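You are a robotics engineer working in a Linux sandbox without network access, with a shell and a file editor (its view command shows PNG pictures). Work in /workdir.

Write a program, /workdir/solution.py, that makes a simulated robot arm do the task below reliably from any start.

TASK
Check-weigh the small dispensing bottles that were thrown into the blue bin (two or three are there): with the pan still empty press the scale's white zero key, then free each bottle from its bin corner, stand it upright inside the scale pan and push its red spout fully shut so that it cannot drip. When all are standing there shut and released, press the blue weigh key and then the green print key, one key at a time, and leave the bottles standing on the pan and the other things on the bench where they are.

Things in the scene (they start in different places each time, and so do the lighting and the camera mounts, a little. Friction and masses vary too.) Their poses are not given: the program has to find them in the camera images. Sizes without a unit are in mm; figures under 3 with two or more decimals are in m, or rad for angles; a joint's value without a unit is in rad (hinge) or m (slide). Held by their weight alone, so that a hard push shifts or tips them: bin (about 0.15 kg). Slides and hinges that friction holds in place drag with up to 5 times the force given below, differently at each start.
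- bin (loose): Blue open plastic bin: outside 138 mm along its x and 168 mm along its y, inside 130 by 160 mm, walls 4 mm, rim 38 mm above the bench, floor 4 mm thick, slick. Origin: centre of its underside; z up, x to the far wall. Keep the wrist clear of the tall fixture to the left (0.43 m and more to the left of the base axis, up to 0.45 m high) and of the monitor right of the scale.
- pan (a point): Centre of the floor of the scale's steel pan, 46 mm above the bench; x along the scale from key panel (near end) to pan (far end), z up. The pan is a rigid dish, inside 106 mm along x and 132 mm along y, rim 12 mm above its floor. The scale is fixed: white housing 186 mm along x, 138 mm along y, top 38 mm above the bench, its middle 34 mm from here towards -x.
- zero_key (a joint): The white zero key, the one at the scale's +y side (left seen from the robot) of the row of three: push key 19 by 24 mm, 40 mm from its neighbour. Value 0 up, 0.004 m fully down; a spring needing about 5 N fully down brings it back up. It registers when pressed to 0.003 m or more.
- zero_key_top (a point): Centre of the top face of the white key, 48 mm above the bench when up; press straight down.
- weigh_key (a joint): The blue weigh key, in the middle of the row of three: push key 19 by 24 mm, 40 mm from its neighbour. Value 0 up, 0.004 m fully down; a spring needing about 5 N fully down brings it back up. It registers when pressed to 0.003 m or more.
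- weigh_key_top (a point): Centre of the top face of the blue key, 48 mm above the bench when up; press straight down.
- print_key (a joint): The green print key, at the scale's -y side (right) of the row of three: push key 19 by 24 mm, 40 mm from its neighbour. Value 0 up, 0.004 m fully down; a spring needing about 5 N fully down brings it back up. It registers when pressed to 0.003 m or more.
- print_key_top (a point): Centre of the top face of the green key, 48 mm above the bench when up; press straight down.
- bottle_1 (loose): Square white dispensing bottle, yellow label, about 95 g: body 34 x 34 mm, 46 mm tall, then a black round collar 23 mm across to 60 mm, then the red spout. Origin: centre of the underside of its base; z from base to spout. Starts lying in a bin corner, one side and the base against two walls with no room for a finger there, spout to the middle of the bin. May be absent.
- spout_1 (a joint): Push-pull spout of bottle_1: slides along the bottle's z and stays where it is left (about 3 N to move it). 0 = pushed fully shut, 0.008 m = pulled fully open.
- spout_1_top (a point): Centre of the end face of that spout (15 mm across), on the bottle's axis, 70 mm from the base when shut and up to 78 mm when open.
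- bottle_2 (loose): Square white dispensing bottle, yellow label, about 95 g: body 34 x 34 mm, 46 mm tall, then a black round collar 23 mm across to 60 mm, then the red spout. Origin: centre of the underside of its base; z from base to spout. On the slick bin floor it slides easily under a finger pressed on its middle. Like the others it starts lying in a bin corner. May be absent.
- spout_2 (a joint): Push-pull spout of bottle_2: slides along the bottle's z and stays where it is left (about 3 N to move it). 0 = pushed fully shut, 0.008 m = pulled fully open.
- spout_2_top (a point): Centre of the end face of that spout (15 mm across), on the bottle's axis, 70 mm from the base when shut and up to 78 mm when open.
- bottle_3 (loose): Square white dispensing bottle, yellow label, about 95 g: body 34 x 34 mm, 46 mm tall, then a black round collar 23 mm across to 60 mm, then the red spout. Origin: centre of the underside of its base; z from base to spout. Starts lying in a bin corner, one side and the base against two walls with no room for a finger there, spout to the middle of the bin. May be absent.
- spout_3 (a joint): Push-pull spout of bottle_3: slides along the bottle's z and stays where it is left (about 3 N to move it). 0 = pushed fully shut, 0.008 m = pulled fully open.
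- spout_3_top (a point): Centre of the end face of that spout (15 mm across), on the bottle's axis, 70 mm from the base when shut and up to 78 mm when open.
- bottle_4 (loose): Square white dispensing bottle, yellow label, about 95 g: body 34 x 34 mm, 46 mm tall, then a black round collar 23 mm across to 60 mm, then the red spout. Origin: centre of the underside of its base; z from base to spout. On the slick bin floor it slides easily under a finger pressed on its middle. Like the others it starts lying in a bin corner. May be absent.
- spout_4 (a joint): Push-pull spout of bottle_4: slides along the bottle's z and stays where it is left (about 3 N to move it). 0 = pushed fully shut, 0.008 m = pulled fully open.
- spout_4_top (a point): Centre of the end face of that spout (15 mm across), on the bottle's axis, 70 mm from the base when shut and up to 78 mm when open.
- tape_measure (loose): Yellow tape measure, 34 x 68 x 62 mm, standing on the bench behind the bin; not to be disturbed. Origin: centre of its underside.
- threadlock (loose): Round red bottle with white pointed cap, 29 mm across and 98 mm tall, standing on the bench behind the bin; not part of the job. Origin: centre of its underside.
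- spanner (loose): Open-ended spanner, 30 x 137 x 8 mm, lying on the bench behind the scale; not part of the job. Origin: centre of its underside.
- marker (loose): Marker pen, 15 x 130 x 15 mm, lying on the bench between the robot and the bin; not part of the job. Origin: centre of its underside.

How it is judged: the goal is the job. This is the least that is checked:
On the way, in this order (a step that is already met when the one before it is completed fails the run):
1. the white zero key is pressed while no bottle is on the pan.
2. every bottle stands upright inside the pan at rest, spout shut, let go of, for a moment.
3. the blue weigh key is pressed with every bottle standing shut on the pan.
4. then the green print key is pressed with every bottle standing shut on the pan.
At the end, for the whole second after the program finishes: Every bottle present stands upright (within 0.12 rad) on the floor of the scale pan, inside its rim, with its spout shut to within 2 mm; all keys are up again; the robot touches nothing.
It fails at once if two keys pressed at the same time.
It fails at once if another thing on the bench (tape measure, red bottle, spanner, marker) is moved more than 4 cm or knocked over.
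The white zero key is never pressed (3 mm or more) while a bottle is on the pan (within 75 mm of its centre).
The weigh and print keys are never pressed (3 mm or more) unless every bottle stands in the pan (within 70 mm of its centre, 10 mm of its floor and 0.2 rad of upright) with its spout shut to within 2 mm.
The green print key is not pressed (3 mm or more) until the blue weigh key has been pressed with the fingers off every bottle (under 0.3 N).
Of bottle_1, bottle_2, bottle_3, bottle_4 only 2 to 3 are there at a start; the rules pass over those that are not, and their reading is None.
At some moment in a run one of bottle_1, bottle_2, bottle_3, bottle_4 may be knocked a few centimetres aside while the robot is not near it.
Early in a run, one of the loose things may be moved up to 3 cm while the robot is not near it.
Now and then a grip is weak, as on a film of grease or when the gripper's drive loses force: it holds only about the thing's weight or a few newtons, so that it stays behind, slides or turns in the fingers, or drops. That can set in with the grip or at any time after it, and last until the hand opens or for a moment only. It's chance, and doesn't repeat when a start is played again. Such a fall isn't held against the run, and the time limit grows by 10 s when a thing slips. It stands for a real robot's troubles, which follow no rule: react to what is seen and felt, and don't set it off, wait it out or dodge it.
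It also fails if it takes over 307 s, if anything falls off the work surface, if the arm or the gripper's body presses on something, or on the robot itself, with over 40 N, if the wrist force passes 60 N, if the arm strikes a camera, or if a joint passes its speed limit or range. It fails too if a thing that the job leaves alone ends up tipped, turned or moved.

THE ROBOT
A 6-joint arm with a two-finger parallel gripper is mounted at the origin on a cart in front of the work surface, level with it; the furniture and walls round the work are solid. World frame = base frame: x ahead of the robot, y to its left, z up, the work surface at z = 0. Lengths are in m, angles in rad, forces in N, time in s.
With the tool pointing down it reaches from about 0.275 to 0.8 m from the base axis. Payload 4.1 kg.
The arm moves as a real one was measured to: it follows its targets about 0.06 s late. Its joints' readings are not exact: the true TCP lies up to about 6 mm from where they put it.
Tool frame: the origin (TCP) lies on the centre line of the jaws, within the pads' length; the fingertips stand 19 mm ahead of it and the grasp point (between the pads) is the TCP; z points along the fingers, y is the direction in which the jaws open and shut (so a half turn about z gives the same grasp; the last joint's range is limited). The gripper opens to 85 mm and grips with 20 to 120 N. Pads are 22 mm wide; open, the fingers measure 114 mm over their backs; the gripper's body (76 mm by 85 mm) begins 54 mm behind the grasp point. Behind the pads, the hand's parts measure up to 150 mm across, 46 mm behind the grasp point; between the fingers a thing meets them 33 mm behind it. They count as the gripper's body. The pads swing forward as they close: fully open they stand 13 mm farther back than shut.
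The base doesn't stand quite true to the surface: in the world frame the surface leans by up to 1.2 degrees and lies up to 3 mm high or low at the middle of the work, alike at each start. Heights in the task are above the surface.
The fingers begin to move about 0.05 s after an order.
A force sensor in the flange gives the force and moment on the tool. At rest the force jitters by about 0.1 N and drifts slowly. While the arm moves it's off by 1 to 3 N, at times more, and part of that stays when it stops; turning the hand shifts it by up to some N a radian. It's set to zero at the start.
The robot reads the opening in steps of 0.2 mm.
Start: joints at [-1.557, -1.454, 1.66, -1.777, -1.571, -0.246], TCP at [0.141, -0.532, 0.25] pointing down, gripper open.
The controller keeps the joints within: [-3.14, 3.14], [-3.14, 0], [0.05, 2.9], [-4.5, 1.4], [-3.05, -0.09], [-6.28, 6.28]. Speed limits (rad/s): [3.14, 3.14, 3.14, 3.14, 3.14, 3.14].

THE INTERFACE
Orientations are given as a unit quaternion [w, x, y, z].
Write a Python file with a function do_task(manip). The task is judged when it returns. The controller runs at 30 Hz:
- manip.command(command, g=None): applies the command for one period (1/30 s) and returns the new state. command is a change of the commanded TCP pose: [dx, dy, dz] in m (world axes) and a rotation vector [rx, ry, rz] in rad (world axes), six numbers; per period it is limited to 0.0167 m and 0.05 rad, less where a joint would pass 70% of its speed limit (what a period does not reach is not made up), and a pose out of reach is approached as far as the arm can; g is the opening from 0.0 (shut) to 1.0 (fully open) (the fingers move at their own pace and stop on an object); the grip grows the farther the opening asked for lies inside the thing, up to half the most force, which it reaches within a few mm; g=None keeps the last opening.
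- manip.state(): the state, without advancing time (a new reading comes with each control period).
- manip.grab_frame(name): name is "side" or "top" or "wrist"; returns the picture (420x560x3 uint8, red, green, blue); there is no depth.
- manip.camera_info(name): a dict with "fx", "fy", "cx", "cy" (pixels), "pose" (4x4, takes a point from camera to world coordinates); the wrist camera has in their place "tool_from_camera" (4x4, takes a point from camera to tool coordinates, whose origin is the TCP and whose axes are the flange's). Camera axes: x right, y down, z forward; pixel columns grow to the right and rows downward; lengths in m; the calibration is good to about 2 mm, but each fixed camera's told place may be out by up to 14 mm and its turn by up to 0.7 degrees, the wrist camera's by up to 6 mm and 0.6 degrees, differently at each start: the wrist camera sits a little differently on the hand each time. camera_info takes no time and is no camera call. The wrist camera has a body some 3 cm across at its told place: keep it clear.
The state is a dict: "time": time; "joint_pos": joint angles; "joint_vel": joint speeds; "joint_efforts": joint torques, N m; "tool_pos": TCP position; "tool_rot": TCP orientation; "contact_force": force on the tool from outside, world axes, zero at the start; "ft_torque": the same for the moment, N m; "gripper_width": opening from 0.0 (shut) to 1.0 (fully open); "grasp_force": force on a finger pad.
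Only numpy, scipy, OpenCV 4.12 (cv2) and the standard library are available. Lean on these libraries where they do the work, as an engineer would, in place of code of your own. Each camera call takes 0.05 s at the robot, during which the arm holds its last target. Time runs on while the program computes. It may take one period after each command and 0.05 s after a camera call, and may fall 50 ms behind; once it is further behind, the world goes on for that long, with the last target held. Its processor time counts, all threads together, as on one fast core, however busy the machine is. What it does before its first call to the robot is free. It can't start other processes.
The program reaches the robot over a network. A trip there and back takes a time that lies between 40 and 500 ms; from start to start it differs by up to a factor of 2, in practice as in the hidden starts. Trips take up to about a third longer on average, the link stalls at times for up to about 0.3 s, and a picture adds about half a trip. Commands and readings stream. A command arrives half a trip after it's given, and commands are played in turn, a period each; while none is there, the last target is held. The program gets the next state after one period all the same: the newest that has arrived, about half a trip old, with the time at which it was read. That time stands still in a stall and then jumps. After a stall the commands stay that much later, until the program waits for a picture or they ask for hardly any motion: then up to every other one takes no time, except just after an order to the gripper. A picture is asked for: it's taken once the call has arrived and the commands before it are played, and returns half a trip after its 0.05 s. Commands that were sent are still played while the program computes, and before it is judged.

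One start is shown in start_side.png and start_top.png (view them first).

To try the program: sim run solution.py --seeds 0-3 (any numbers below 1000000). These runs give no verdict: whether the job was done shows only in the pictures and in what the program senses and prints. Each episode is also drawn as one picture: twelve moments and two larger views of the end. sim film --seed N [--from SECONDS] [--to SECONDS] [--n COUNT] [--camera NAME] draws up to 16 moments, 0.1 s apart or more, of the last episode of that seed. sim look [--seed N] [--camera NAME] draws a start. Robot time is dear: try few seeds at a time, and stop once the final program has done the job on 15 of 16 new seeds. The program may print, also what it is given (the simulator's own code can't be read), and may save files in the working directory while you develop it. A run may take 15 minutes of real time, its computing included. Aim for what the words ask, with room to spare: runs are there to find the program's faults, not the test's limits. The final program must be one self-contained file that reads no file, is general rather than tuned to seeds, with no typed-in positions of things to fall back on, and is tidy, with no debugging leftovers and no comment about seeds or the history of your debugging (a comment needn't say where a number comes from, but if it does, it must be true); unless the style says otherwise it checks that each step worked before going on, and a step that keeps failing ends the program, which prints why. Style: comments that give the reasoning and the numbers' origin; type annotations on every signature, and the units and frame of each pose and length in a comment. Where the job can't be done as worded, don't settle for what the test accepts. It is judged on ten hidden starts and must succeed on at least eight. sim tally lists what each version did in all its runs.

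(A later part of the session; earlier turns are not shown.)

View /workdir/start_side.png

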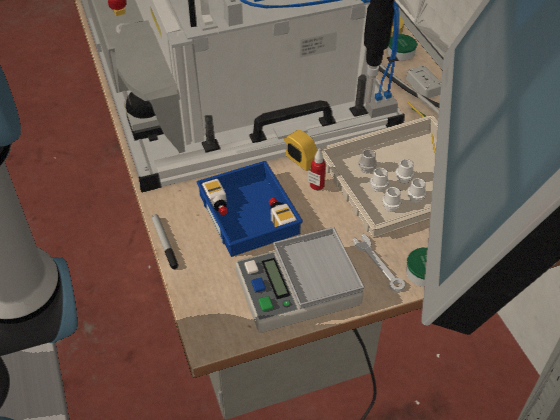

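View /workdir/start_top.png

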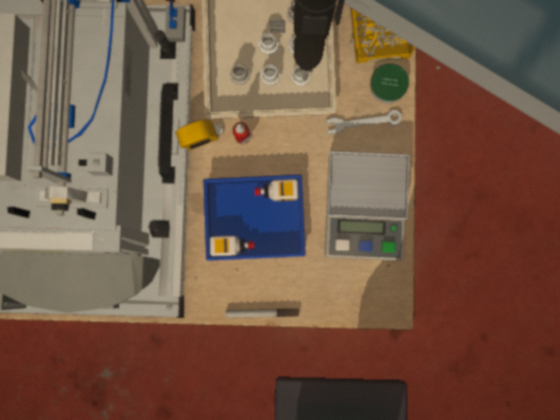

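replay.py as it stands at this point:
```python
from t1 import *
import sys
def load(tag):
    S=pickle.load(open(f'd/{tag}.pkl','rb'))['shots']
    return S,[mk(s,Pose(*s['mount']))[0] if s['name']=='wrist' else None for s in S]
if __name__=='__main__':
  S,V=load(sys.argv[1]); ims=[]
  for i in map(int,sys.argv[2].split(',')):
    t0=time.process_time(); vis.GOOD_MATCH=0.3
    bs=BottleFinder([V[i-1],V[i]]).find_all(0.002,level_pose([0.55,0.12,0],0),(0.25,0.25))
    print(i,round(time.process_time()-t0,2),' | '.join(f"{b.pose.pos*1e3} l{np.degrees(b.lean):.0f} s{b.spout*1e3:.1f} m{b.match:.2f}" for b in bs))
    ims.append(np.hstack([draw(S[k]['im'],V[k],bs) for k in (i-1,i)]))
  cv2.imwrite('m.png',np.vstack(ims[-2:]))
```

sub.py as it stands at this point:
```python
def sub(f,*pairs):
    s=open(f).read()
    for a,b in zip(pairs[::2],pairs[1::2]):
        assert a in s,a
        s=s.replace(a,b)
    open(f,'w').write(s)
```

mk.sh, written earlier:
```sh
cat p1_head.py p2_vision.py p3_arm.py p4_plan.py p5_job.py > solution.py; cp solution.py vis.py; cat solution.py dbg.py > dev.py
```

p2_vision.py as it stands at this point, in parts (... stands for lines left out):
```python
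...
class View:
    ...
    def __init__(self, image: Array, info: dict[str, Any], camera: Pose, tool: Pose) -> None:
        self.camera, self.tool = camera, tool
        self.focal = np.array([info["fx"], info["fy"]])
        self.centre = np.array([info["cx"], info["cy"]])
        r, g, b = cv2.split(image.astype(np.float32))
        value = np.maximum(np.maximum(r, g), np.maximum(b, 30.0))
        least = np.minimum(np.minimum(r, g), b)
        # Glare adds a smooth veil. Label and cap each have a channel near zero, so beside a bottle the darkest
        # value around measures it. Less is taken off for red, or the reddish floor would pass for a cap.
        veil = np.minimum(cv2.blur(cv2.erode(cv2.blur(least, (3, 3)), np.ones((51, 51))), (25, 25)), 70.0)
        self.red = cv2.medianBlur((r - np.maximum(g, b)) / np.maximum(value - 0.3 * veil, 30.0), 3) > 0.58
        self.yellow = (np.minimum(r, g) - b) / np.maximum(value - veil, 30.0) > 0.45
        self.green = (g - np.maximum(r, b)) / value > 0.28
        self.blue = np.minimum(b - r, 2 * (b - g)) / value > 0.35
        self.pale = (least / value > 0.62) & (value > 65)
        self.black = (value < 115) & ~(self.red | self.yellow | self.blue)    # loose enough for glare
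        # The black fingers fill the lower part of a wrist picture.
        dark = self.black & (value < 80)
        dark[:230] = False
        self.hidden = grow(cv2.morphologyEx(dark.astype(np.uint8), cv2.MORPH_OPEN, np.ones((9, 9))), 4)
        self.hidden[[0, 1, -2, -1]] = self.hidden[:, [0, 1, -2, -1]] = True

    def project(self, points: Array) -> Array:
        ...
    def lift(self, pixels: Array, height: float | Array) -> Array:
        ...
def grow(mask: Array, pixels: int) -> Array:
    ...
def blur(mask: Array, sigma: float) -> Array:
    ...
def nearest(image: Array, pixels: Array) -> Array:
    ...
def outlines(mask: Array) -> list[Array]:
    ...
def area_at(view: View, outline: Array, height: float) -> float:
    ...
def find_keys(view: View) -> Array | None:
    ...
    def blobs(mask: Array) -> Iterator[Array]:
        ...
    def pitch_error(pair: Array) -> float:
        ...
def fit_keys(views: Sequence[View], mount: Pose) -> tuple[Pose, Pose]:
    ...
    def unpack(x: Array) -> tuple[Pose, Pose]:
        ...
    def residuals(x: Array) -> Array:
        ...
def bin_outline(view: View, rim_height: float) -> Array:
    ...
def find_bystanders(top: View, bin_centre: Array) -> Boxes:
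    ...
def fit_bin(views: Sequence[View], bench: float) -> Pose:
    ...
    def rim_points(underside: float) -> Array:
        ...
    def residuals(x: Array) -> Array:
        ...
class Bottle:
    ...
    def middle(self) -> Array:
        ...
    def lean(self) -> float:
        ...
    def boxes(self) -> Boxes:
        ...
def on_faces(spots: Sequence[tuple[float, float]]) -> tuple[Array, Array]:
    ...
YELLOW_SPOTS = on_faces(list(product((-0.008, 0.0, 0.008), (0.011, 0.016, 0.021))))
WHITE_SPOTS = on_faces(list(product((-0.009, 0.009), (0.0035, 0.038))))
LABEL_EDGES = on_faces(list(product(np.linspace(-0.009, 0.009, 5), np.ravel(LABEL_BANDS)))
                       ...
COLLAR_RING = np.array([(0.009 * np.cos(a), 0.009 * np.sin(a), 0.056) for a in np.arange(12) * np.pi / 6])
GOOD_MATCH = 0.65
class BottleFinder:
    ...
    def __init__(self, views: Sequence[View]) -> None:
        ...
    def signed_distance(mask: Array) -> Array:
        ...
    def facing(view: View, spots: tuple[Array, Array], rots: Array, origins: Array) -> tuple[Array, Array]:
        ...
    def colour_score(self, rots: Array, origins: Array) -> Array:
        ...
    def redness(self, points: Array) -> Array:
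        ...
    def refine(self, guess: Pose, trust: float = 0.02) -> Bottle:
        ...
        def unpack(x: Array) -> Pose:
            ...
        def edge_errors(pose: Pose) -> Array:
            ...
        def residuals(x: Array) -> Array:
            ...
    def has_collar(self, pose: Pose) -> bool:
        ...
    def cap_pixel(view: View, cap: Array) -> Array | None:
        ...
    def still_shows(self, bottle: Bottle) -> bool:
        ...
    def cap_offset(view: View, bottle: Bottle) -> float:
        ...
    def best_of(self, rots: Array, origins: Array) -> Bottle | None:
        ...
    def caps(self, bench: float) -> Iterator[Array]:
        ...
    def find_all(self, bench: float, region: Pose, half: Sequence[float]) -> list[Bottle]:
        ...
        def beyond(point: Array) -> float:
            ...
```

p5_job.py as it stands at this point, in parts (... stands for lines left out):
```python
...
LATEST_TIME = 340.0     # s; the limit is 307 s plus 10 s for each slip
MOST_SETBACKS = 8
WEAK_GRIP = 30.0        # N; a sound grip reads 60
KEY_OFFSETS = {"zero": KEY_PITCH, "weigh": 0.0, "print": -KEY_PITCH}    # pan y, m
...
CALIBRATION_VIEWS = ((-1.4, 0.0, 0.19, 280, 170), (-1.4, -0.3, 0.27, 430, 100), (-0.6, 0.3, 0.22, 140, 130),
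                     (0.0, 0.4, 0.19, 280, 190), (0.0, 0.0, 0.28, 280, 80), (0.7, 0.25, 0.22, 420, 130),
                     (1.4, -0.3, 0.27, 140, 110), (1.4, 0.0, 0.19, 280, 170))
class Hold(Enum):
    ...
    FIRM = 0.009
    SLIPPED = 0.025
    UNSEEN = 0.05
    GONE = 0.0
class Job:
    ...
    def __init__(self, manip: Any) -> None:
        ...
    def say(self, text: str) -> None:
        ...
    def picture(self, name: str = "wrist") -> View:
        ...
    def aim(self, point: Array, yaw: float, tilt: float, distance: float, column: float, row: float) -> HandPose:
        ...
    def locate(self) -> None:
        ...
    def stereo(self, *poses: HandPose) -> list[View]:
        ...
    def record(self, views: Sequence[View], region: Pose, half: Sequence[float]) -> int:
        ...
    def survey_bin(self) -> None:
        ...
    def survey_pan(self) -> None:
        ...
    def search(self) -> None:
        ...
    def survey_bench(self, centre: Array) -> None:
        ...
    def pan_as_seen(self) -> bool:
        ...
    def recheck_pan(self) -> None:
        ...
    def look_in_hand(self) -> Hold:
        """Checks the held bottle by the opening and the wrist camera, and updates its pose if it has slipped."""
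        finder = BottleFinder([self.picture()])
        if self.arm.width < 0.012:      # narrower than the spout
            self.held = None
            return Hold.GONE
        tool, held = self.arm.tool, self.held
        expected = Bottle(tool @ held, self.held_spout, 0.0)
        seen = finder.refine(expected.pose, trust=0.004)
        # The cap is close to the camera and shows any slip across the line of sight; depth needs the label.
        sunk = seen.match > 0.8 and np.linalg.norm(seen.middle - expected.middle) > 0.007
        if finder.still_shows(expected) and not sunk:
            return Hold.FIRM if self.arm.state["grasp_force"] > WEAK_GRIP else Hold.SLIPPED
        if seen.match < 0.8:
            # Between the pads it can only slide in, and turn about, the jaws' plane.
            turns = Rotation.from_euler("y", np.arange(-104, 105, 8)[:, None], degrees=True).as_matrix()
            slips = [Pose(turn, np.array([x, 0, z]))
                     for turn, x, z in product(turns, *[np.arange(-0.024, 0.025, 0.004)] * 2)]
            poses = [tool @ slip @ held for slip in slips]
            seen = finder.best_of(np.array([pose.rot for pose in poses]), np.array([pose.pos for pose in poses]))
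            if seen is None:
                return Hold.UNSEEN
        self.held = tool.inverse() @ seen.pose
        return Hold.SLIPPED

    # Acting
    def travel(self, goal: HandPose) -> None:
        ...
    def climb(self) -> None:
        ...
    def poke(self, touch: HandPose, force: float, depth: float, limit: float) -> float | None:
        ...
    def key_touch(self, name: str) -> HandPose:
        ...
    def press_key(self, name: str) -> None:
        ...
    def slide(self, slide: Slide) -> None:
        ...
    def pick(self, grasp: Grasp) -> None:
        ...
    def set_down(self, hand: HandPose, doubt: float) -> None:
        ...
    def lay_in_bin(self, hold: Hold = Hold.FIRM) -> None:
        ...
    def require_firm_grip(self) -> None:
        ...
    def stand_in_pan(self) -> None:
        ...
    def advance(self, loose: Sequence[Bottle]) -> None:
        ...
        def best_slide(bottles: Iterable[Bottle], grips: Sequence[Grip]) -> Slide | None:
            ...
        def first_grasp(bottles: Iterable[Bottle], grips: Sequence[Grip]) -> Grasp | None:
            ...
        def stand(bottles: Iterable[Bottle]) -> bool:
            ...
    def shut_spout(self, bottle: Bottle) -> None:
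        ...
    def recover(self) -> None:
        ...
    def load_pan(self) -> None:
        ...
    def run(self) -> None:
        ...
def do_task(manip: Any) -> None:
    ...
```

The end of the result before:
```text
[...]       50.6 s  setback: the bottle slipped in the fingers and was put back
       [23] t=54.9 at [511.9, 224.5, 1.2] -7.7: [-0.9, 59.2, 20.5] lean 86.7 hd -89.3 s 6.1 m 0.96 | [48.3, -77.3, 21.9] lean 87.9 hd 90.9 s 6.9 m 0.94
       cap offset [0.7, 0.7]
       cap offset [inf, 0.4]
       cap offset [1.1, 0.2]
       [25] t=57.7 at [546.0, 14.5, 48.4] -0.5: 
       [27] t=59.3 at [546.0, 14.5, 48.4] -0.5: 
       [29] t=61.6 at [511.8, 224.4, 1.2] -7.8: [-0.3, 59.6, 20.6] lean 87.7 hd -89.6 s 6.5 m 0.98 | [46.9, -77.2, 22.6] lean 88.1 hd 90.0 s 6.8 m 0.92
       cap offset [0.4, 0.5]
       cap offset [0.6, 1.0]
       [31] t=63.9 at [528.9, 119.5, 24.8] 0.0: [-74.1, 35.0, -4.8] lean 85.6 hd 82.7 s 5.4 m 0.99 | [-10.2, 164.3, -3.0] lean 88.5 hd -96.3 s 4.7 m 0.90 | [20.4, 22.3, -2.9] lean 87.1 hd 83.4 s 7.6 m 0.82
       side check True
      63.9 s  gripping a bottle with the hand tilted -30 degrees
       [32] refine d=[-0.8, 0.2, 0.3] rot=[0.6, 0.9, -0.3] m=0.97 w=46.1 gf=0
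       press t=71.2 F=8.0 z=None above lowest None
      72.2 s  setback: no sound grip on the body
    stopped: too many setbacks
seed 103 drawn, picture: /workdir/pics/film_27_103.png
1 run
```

```bash
cd /workdir && cat t1.py | head -40; cat > mk2.py <<'E'
from replay import *
S,V=load(sys.argv[1]); ims=[]
for i in map(int,sys.argv[2].split(',')):
    im=S[i]['im'][...,::-1].copy(); v=V[i]; m=np.zeros_like(im)
    m[v.pale]=(200,200,200); m[v.blue]=(120,40,0); m[v.black]=(60,60,60); m[v.yellow]=(0,220,220); m[v.red]=(0,0,255)
    ims.append(np.vstack([im,m]))
cv2.imwrite('m.png',np.hstack(ims))
E
python mk2.py r39833 12,13,21
```

View /workdir/m.png

```text
from vis import *
import vis,pickle,time
np.set_printoptions(precision=1,suppress=True)
def mk(sh,mount=None):
    tool=Pose(Rotation.from_quat(sh['s']['tool_rot'],scalar_first=True).as_matrix(),np.array(sh['s']['tool_pos']))
    T=np.array(sh['info']['tool_from_camera']); mount=mount or Pose(T[:3,:3],T[:3,3])
    return View(sh['im'],sh['info'],tool@mount,tool),mount
def draw(im,v,bs):
    im=cv2.resize(im[...,::-1],None,fx=2,fy=2,interpolation=cv2.INTER_CUBIC)
    for b in bs:
        px,w=BottleFinder.facing(v,LABEL_EDGES,b.pose.rot[None],b.pose.pos[None])
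        for p in px[0][w[0]>0]: cv2.circle(im,tuple(np.rint(p*2+.5).astype(int).tolist()),1,(255,0,255),-1)
        cv2.circle(im,tuple(np.rint(v.project(b.pose.apply([0,0,CAP_CENTRE+b.spout]))*2+.5).astype(int).tolist()),2,(0,255,0),-1)
    return im
if __name__=='__main__':
  rows=[]
  for t in ('c40341','c39520'):
    S=pickle.load(open(f'd/{t}.pkl','rb'))['shots']
    t0=time.process_time(); mount,pan=fit_keys([mk(s)[0] for s in S[2:10]],mk(S[2])[1]); print(pan.pos*1e3,time.process_time()-t0)
    for pair in ((13,14),(15,16),(12,14),(14,15)):
        V=[mk(S[i],mount)[0] for i in pair]
        t0=time.process_time(); B=fit_bin(V,0.002); print(pair,'bin',B.pos*1e3,np.degrees(B.yaw),time.process_time()-t0)
        bs=BottleFinder(V).find_all(0.002,B,(0.11,0.12)); print(time.process_time()-t0)
        for b in sorted(bs,key=lambda b:b.pose.pos[0]+2*b.pose.pos[1]): print('  ',b.pose.pos*1e3,B.inverse().apply(b.pose.pos)*1e3,np.degrees([b.lean,np.arctan2(b.pose.rot[1,2],b.pose.rot[0,2]),np.arcsin(np.abs(b.pose.rot[2,:2]).min())]),round(b.spout*1e3,1),round(b.match,2))
        if pair==(13,14): rows.append(np.hstack([draw(S[i]['im'],v,bs)[100:750,200:1000] for i,v in zip(pair,V)]))
  cv2.imwrite('m.png',np.vstack(rows))
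```

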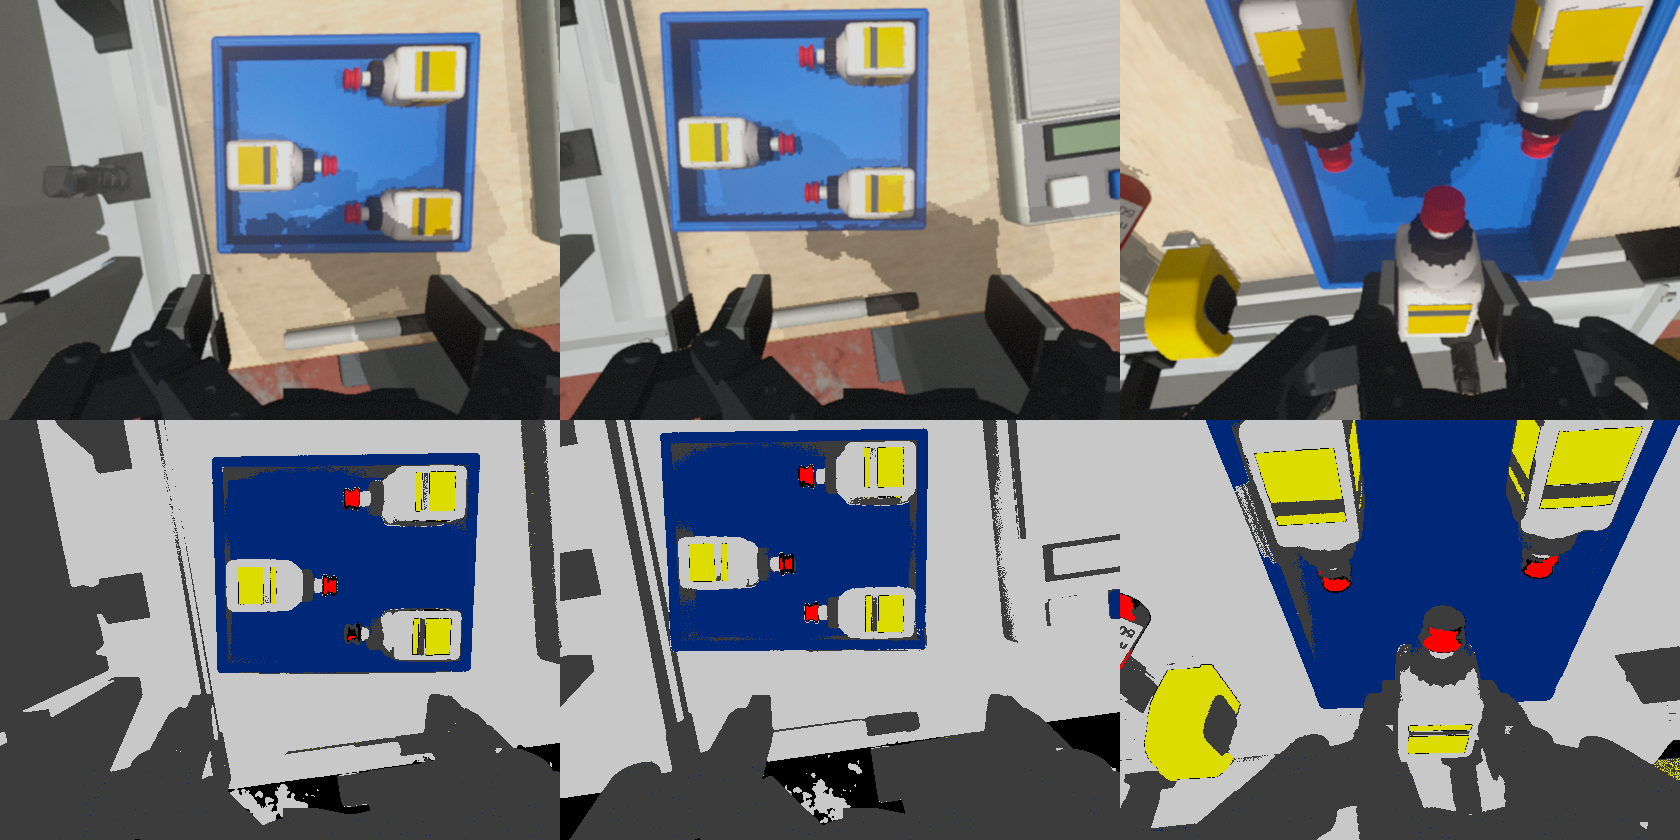

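```bash
cd /workdir && ls -la d; cat > st.py <<'E'
from replay import *
S,V=load('r39833')
for i,pts in ((21,[(322,195),(322,205),(322,222),(215,152),(215,165),(420,140),(10,200),(550,330)]),(12,[(352,213),(347,213),(358,210),(352,80),(330,165),(250,380),(300,375),(500,335)])):
    im=cv2.blur(S[i]['im'],(3,3))
    for x,y in pts: print(i,x,y,im[y,x])
E
python st.py
```

```text
total 375096
drwxr-xr-x 2 agent agent     4096 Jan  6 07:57 .
drwxr-xr-x 4 agent agent     4096 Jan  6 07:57 ..
-rw-r--r-- 1 agent agent 12112789 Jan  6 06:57 c39520.pkl
-rw-r--r-- 1 agent agent   729853 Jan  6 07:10 c39520.png
-rw-r--r-- 1 agent agent 12112909 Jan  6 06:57 c40341.pkl
-rw-r--r-- 1 agent agent   748288 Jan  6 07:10 c40341.png
-rw-r--r-- 1 agent agent     1038 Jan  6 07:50 looks.txt
-rw-r--r-- 1 agent agent     3546 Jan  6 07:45 o0.txt
-rw-r--r-- 1 agent agent     3505 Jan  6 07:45 o1.txt
-rw-r--r-- 1 agent agent     2737 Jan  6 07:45 o2.txt
-rw-r--r-- 1 agent agent     3091 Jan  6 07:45 o3.txt
-rw-r--r-- 1 agent agent 12834050 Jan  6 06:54 p39104.pkl
-rw-r--r-- 1 agent agent   743059 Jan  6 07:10 p39104.png
-rw-r--r-- 1 agent agent 12834050 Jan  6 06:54 p41060.pkl
-rw-r--r-- 1 agent agent   732579 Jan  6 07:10 p41060.png
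-rw-r--r-- 1 agent agent 50256626 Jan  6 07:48 r39104.pkl
-rw-r--r-- 1 agent agent 41653270 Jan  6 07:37 r39520.pkl
-rw-r--r-- 1 agent agent 23614763 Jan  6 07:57 r39833.pkl
-rw-r--r-- 1 agent agent 45874464 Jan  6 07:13 r40341.pkl
-rw-r--r-- 1 agent agent 43051772 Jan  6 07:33 r41060.pkl
-rw-r--r-- 1 agent agent 32369967 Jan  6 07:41 r41451.pkl
-rw-r--r-- 1 agent agent 27965613 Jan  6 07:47 r41781.pkl
-rw-r--r-- 1 agent agent 66401718 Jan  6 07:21 s1.pkl
21 322 195 [105  30  55]
21 322 205 [105  30  53]
21 322 222 [127  36  51]
21 215 152 [108  38  55]
21 215 165 [186  46  61]
21 420 140 [113  37  56]
21 10 200 [103  55  46]
21 550 330 [160  96  80]
12 352 213 [122  43  64]
12 347 213 [111  43  65]
12 358 210 [120  45  64]
12 352 80 [210  59  77]
12 330 165 [209  58  84]
12 250 380 [149 126 116]
12 300 375 [156  94  81]
12 500 335 [32 31 32]
```

```bash
cd /workdir && cat > st.py <<'E'
import pickle,glob,cv2,numpy as np
out=[]
for f in sorted(glob.glob('d/r*.pkl')):
    S=pickle.load(open(f,'rb'))['shots']; H=np.zeros((300,300))
    for s in S:
        if s['im'].shape[0]<10: continue
        im=cv2.blur(s['im'],(3,3)).astype(float); r,g,b=im.transpose(2,0,1)
        m=(r>1.25*g)&(r>b)&(r>50); m=cv2.erode(m.astype(np.uint8),np.ones((5,5)))>0
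        H+=np.histogram2d(b[m]/r[m],g[m]/r[m],300,[[0,1],[0,1]])[0]
    I=cv2.applyColorMap(np.uint8(np.clip(np.log1p(cv2.GaussianBlur(H,(0,0),1))*35,0,255)),cv2.COLORMAP_JET)
    I=cv2.resize(I,None,fx=1.5,fy=1.5)
    for k in range(1,10): I[45*k,::3]=255; I[::3,45*k]=255
    cv2.putText(I,f[2:8],(300,20),0,.6,(255,255,255)); out.append(I)
while len(out)%4: out.append(out[0]*0)
cv2.imwrite('m.png',np.vstack([np.hstack(out[i:i+4]) for i in range(0,len(out),4)]))
E
python st.py
```

View /workdir/m.png

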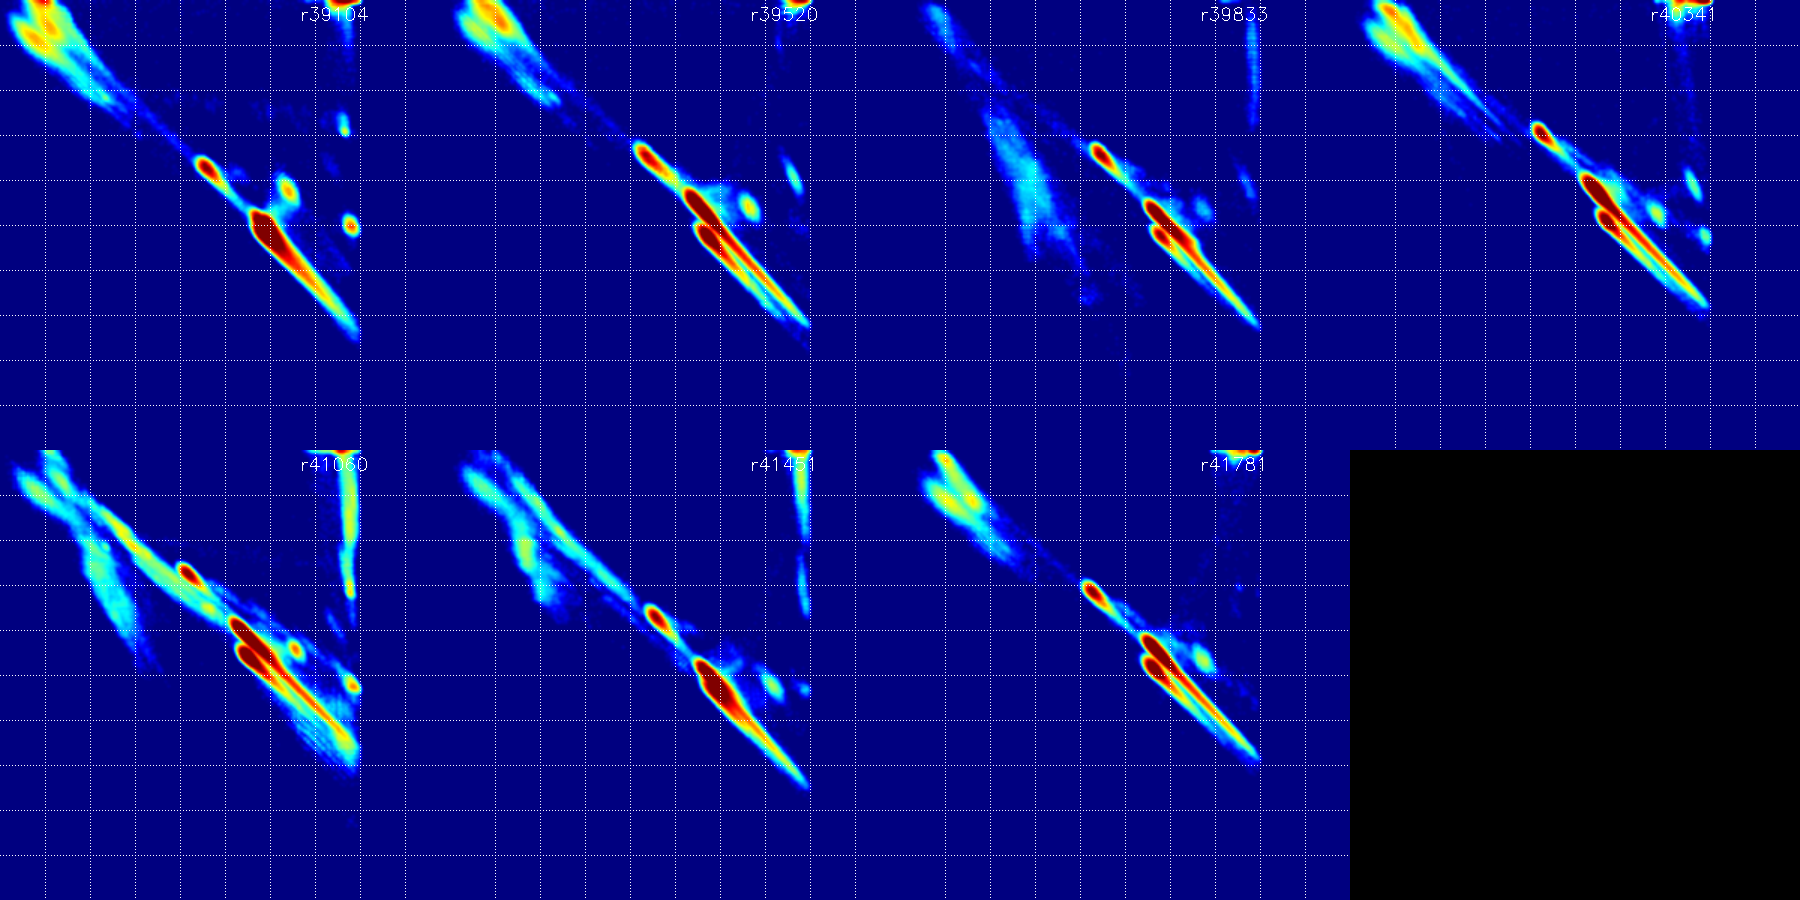

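```bash
cd /workdir && cp vis.py vis_old.py && python - <<'E'
from sub import sub
sub('p2_vision.py','''        self.red = cv2.medianBlur((r - np.maximum(g, b)) / np.maximum(value - 0.3 * veil, 30.0), 3) > 0.58
''','''        # Glare from the bin is blue and turns a shaded cap purple; its share of the green is discounted.
        redness = (r - g + 0.5 * np.maximum(b - g, 0.0)) / np.maximum(value - 0.3 * veil, 30.0)
        self.red = cv2.medianBlur(redness * (r > 1.25 * b), 3) > 0.58
''')
sub('p5_job.py','''        if finder.still_shows(expected) and not sunk:
            return Hold.FIRM if self.arm.state["grasp_force"] > WEAK_GRIP else Hold.SLIPPED
''','''        unmoved = Hold.FIRM if self.arm.state["grasp_force"] > WEAK_GRIP else Hold.SLIPPED
        if finder.still_shows(expected) and not sunk:
            return unmoved
''','''                return Hold.UNSEEN
        self.held = tool''','''                return Hold.UNSEEN
        ends = np.outer([0.0, SPOUT_SHUT], UP)
        if np.linalg.norm(seen.pose.apply(ends) - expected.pose.apply(ends), axis=1).max() < 0.003:
            return unmoved      # the whole fit outvotes a badly lit cap
        self.held = tool''')
E
sh mk.sh; python mk2.py r39833 12,13,21
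cat > cmp.py <<'E'
import pickle,glob,sys,numpy as np,vis,vis_old
from scipy.spatial.transform import Rotation
np.set_printoptions(precision=1,suppress=True)
def mk(M,sh):
    tool=M.Pose(Rotation.from_quat(sh['s']['tool_rot'],scalar_first=True).as_matrix(),np.array(sh['s']['tool_pos']))
    return M.View(sh['im'],sh['info'],tool@M.Pose(*sh['mount']),tool)
for f in sorted(glob.glob('d/r*.pkl')):
    S=pickle.load(open(f,'rb'))['shots']; print(f)
    for i in range(11,len(S)):
        a,b=S[i-1],S[i]
        if a['name']!='wrist' or b['name']!='wrist' or b['im'].shape[0]<9 or min(a['s']['gripper_width'],b['s']['gripper_width'])<0.95 or b['s']['time']-a['s']['time']>1.6: continue
        R=[sorted(M.BottleFinder([mk(M,a),mk(M,b)]).find_all(0.002,M.level_pose([0.55,0.12,0],0),(0.12,0.25)),key=lambda b:b.pose.pos[0]+2*b.pose.pos[1]) for M in (vis_old,vis)]
        if len(R[0])!=len(R[1]): print(' ',i,'COUNT',len(R[0]),len(R[1]),[(x.pose.pos*1e3,round(x.match,2)) for x in R[1]])
        else: print(' ',i,' | '.join(f"d{1e3*np.linalg.norm(x.middle-y.middle):.1f} s{1e3*x.spout:.1f}>{1e3*y.spout:.1f} m{x.match:.2f}>{y.match:.2f}" for x,y in zip(*R)))
E
python cmp.py
python - <<'E'
import pickle,numpy as np
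L=pickle.load(open('/workdir/d/r39833.pkl','rb'))['log']
print(np.round(L[(L[:,0]>71)&(L[:,0]<72.3)][::2][:,[0,11,12]],4))
E
```

View /workdir/m.png

```text
d/r39104.pkl
  11 d0.2 s5.7>5.7 m0.99>0.99 | d0.1 s7.8>7.7 m0.99>0.99 | d0.3 s5.9>6.2 m0.99>0.99
  13 d0.1 s5.6>5.6 m0.99>0.99 | d0.1 s7.5>7.5 m0.99>0.99 | d0.0 s6.1>6.3 m0.99>0.99
  19 d0.0 s4.4>4.4 m0.98>0.98
  20 
  21 d0.1 s7.5>7.6 m0.99>0.99 | d0.0 s6.1>6.2 m0.99>0.99
  24 d0.1 s7.4>7.4 m0.99>0.99 | d0.1 s5.8>6.0 m0.99>0.99
  27 d0.0 s4.3>4.3 m0.99>0.99
  35 d0.0 s4.2>4.2 m0.99>0.99 | d0.0 s4.6>4.6 m0.98>0.98
  36 
  37 d0.1 s7.7>7.7 m0.99>0.99
  40 d0.2 s7.6>7.4 m0.99>0.99
  49 
  50 
  51 d0.0 s4.2>4.2 m0.99>0.99 | d0.0 s8.0>8.0 m0.99>0.99 | d0.0 s4.7>4.7 m0.98>0.98
  56 d0.3 s7.8>7.4 m0.99>0.99
  57 d0.2 s7.5>7.5 m0.98>0.98
  58 d0.0 s4.2>4.2 m0.99>0.99 | d0.0 s4.7>4.7 m0.98>0.98 | d0.5 s6.3>6.0 m0.96>0.96
  66 d0.0 s4.3>4.3 m0.99>0.99 | d0.0 s6.9>6.8 m0.97>0.97 | d0.0 s4.4>4.4 m0.87>0.87
  68 d0.0 s0.5>0.5 m0.99>0.99 | d0.1 s-0.9>-1.0 m0.96>0.96 | d0.1 s-1.2>-1.2 m0.92>0.92
d/r39520.pkl
  11 d0.1 s6.2>6.4 m0.99>0.99 | d0.1 s6.1>6.2 m0.99>0.99 | d0.0 s6.2>6.3 m0.99>0.99
  13 d0.1 s6.1>6.0 m0.99>0.99 | d0.2 s6.1>6.1 m0.99>0.99 | d0.1 s6.1>6.3 m0.99>0.99
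  18 d0.1 s6.9>7.2 m0.99>0.99 | d0.1 s6.0>6.2 m0.99>0.99 | d0.1 s6.2>6.3 m0.99>0.99
  20 d0.1 s7.0>7.2 m0.99>0.99 | d0.0 s6.0>6.1 m0.99>0.99 | d0.1 s6.1>6.2 m0.99>0.99
  26 d0.0 s5.1>5.1 m0.98>0.98 | d0.2 s8.7>9.0 m0.99>0.99
  27 d0.2 s6.3>6.4 m0.99>0.99
  28 d0.2 s7.0>7.0 m0.99>0.99 | d0.1 s6.0>6.2 m0.99>0.99
  31 d0.1 s7.1>7.3 m0.99>0.99 | d0.2 s6.3>6.2 m0.99>0.99
  41 d0.2 s7.2>7.2 m0.99>0.99
  46 d0.3 s6.2>5.8 m0.99>0.99
  54 d0.0 s5.1>5.1 m0.85>0.85 | d0.0 s5.3>5.2 m0.97>0.97 | d0.0 s4.9>4.9 m0.91>0.91
  56 d0.0 s0.2>0.2 m0.91>0.91 | d0.0 s-0.7>-0.7 m0.97>0.97 | d0.0 s-0.3>-0.3 m0.97>0.97
d/r39833.pkl
  11 d0.1 s5.8>6.0 m0.99>0.99 | d0.7 s7.0>7.4 m0.95>0.94 | d0.3 s5.8>6.1 m0.99>0.99
  13 COUNT 2 3 [(array([455.4, 153.4,  21.9]), np.float64(0.99)), (array([549.1, 141. ,  23.4]), np.float64(0.94)), (array([510.1, 303.2,  21.3]), np.float64(0.99))]
  14 d0.1 s4.7>5.0 m0.98>0.98 | d0.2 s7.4>7.5 m0.95>0.96
  15 d0.2 s8.6>8.6 m0.83>0.96
  16 d0.6 s6.5>6.9 m0.89>0.92 | d2.1 s5.5>6.1 m0.98>0.98
  17 COUNT 2 3 [(array([455.4, 153.4,  22.7]), np.float64(0.99)), (array([548.4, 141.1,  23.7]), np.float64(0.93)), (array([522.6, 272.8,  22.1]), np.float64(0.99))]
  18 COUNT 2 3 [(array([454.8, 153.5,  22.4]), np.float64(0.99)), (array([547.8, 141.3,  23.9]), np.float64(0.87)), (array([522.7, 272.7,  22.1]), np.float64(0.96))]
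  19 d0.2 s5.2>5.2 m0.99>0.99 | d0.3 s7.3>7.4 m0.81>0.81 | d0.5 s4.7>5.6 m0.93>0.94
  23 COUNT 2 3 [(array([455.5, 153.2,  22.4]), np.float64(0.99)), (array([549.1, 141.3,  23.4]), np.float64(0.93)), (array([518.9, 283.6,  22. ]), np.float64(0.99))]
  24 d0.1 s4.8>5.0 m0.97>0.98 | d0.2 s7.4>7.4 m0.95>0.95 | d0.3 s6.2>6.0 m0.96>0.98
  25 d0.3 s8.6>8.7 m0.83>0.96
  26 
  27 d0.3 s8.7>8.7 m0.83>0.96
  28 d0.2 s4.9>4.8 m0.97>0.98 | d0.3 s7.8>7.6 m0.95>0.95 | d0.5 s6.3>6.0 m0.97>0.98
  29 COUNT 2 3 [(array([455.4, 153.4,  22.4]), np.float64(0.99)), (array([547.8, 141.2,  23.9]), np.float64(0.93)), (array([519.3, 283.5,  21.8]), np.float64(0.99))]
  30 COUNT 2 3 [(array([455.2, 153.5,  22.6]), np.float64(0.99)), (array([547.8, 141.3,  24.1]), np.float64(0.87)), (array([520. , 283.6,  22.1]), np.float64(0.95))]
  31 d0.2 s5.4>5.5 m0.99>0.99 | d0.4 s7.5>7.8 m0.82>0.82 | d0.4 s4.7>5.4 m0.90>0.91
d/r40341.pkl
  11 d0.2 s5.8>5.8 m0.99>0.99 | d0.2 s7.2>7.2 m0.99>0.99 | d0.1 s5.8>5.7 m0.99>0.99
  13 d0.1 s5.8>5.9 m0.99>0.99 | d0.2 s7.1>7.2 m0.99>0.99 | d0.1 s5.8>5.9 m0.99>0.99
  19 d0.0 s6.4>6.4 m0.97>0.97
  20 
  21 d0.1 s5.8>5.9 m0.99>0.99 | d0.1 s5.8>5.8 m0.99>0.99
  22 
  23 d0.0 s5.8>5.8 m0.99>0.99 | d0.0 s5.6>5.8 m0.99>0.99
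  25 d0.1 s5.7>5.8 m0.99>0.99 | d0.2 s5.8>5.8 m0.99>0.99
  32 d0.0 s6.3>6.3 m0.98>0.98 | d0.0 s4.7>4.7 m0.97>0.97
  34 d0.3 s5.9>5.8 m0.99>0.99
  36 d0.1 s5.8>6.0 m0.99>0.99
  42 d0.0 s6.3>6.3 m0.97>0.97 | d0.1 s5.0>5.0 m0.97>0.97
  44 d0.1 s5.2>5.2 m0.99>0.99
  46 d0.0 s6.4>6.4 m0.98>0.98 | d0.0 s5.0>4.9 m0.97>0.97
  53 d0.0 s6.5>6.4 m0.97>0.97 | d0.0 s5.0>4.9 m0.94>0.94 | d0.1 s5.1>5.1 m0.97>0.97
  55 
  56 
  58 d0.0 s4.5>4.5 m0.95>0.95 | d0.0 s4.9>4.9 m0.97>0.97
  59 d0.1 s2.4>2.4 m0.96>0.96
  60 
  61 
  62 
  63 d0.0 s4.3>4.4 m0.93>0.93
d/r41060.pkl
  11 d0.4 s7.6>8.0 m0.99>0.99 | d2.3 s6.5>6.4 m0.94>0.99 | d0.2 s6.0>6.0 m0.99>0.99
  13 d0.1 s7.5>7.7 m0.99>0.99 | d1.0 s5.6>6.3 m0.99>0.94 | d0.2 s5.7>6.1 m0.99>0.99
  19 d0.0 s5.4>5.4 m0.99>0.99
  20 
  21 d0.4 s7.4>7.8 m0.99>0.99 | d2.0 s5.7>6.7 m0.99>0.92
  24 d0.0 s5.4>5.4 m0.97>0.97
  27 d0.3 s7.4>7.7 m0.99>0.99 | d0.4 s5.7>6.3 m0.99>0.99
  35 d0.0 s6.7>6.7 m0.98>0.98 | d0.0 s5.3>5.3 m0.98>0.98
  36 
  37 d0.6 s5.7>6.1 m0.99>0.99
  40 d0.5 s5.5>6.1 m0.99>0.99
  46 d0.0 s7.3>7.3 m0.99>0.99 | d0.0 s5.2>5.2 m0.97>0.97
  47 d0.0 s6.8>6.8 m0.97>0.97
  48 d0.4 s5.4>6.0 m0.99>0.99
  56 d0.0 s5.6>5.6 m0.98>0.98 | d0.0 s7.6>7.6 m0.87>0.87 | d0.0 s5.4>5.4 m0.97>0.97
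  58 d0.0 s0.5>0.5 m0.98>0.98 | d0.0 s0.5>0.5 m0.95>0.95 | d0.0 s-0.9>-0.9 m0.97>0.97
d/r41451.pkl
  11 d0.1 s6.1>6.2 m0.99>0.99 | d0.5 s8.1>8.0 m0.97>0.98
  13 d0.1 s5.8>6.0 m0.99>0.99 | d0.2 s7.8>7.8 m0.99>0.99
  17 d0.0 s6.0>6.1 m0.99>0.99 | d0.1 s8.1>8.1 m0.99>0.99
  19 d0.1 s5.9>5.9 m0.99>0.99 | d0.6 s7.5>7.8 m0.99>0.96
  22 d0.1 s5.8>6.0 m0.99>0.99 | d0.6 s7.9>7.9 m0.98>0.99
  28 d0.0 s5.1>5.1 m0.98>0.98 | d0.0 s8.9>8.9 m0.99>0.99
  29 d0.1 s7.9>8.2 m0.96>0.96
  30 d0.3 s7.8>7.9 m0.99>0.98
  33 d0.0 s7.8>7.8 m0.99>0.99
  41 d0.0 s5.2>5.2 m0.98>0.98 | d0.0 s6.7>6.7 m0.98>0.98
  43 d0.0 s-0.0>-0.0 m0.98>0.98 | d0.0 s-0.7>-0.7 m0.98>0.98
d/r41781.pkl
  11 d0.1 s6.1>6.3 m0.99>0.99 | d0.1 s7.4>7.5 m0.99>0.99
  13 d0.1 s6.0>6.2 m0.99>0.99 | d0.2 s7.2>7.5 m0.99>0.99
  19 d0.0 s6.1>6.1 m0.98>0.98
  20 
  21 d0.3 s6.1>6.4 m0.99>0.99
  24 d0.1 s6.2>6.2 m0.99>0.99
  33 
  34 
  35 d0.0 s6.2>6.2 m0.98>0.98 | d0.0 s5.3>5.3 m0.98>0.98
  37 d0.0 s0.4>0.4 m0.98>0.98 | d0.0 s0.0>0.0 m0.98>0.98
[[7.10333e+01 4.61000e-02 0.00000e+00]
 [7.11083e+01 4.61000e-02 0.00000e+00]
 [7.11667e+01 4.61000e-02 0.00000e+00]
 [7.12333e+01 4.61000e-02 0.00000e+00]
 [7.13000e+01 4.54000e-02 0.00000e+00]
 [7.13667e+01 3.65000e-02 0.00000e+00]
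 [7.14250e+01 3.29000e-02 6.06116e+01]
 [7.15083e+01 3.29000e-02 6.06007e+01]
 [7.15750e+01 3.29000e-02 6.06006e+01]
 [7.16333e+01 3.28000e-02 6.05968e+01]
 [7.17083e+01 3.34000e-02 2.21437e+01]
 [7.17750e+01 3.34000e-02 2.07478e+01]
 [7.18333e+01 3.34000e-02 2.06230e+01]
 [7.18917e+01 3.34000e-02 2.06061e+01]
 [7.19750e+01 3.34000e-02 2.06021e+01]
 [7.20333e+01 3.34000e-02 2.06015e+01]
 [7.21000e+01 3.81000e-02 0.00000e+00]
 [7.21750e+01 4.58000e-02 0.00000e+00]]
```

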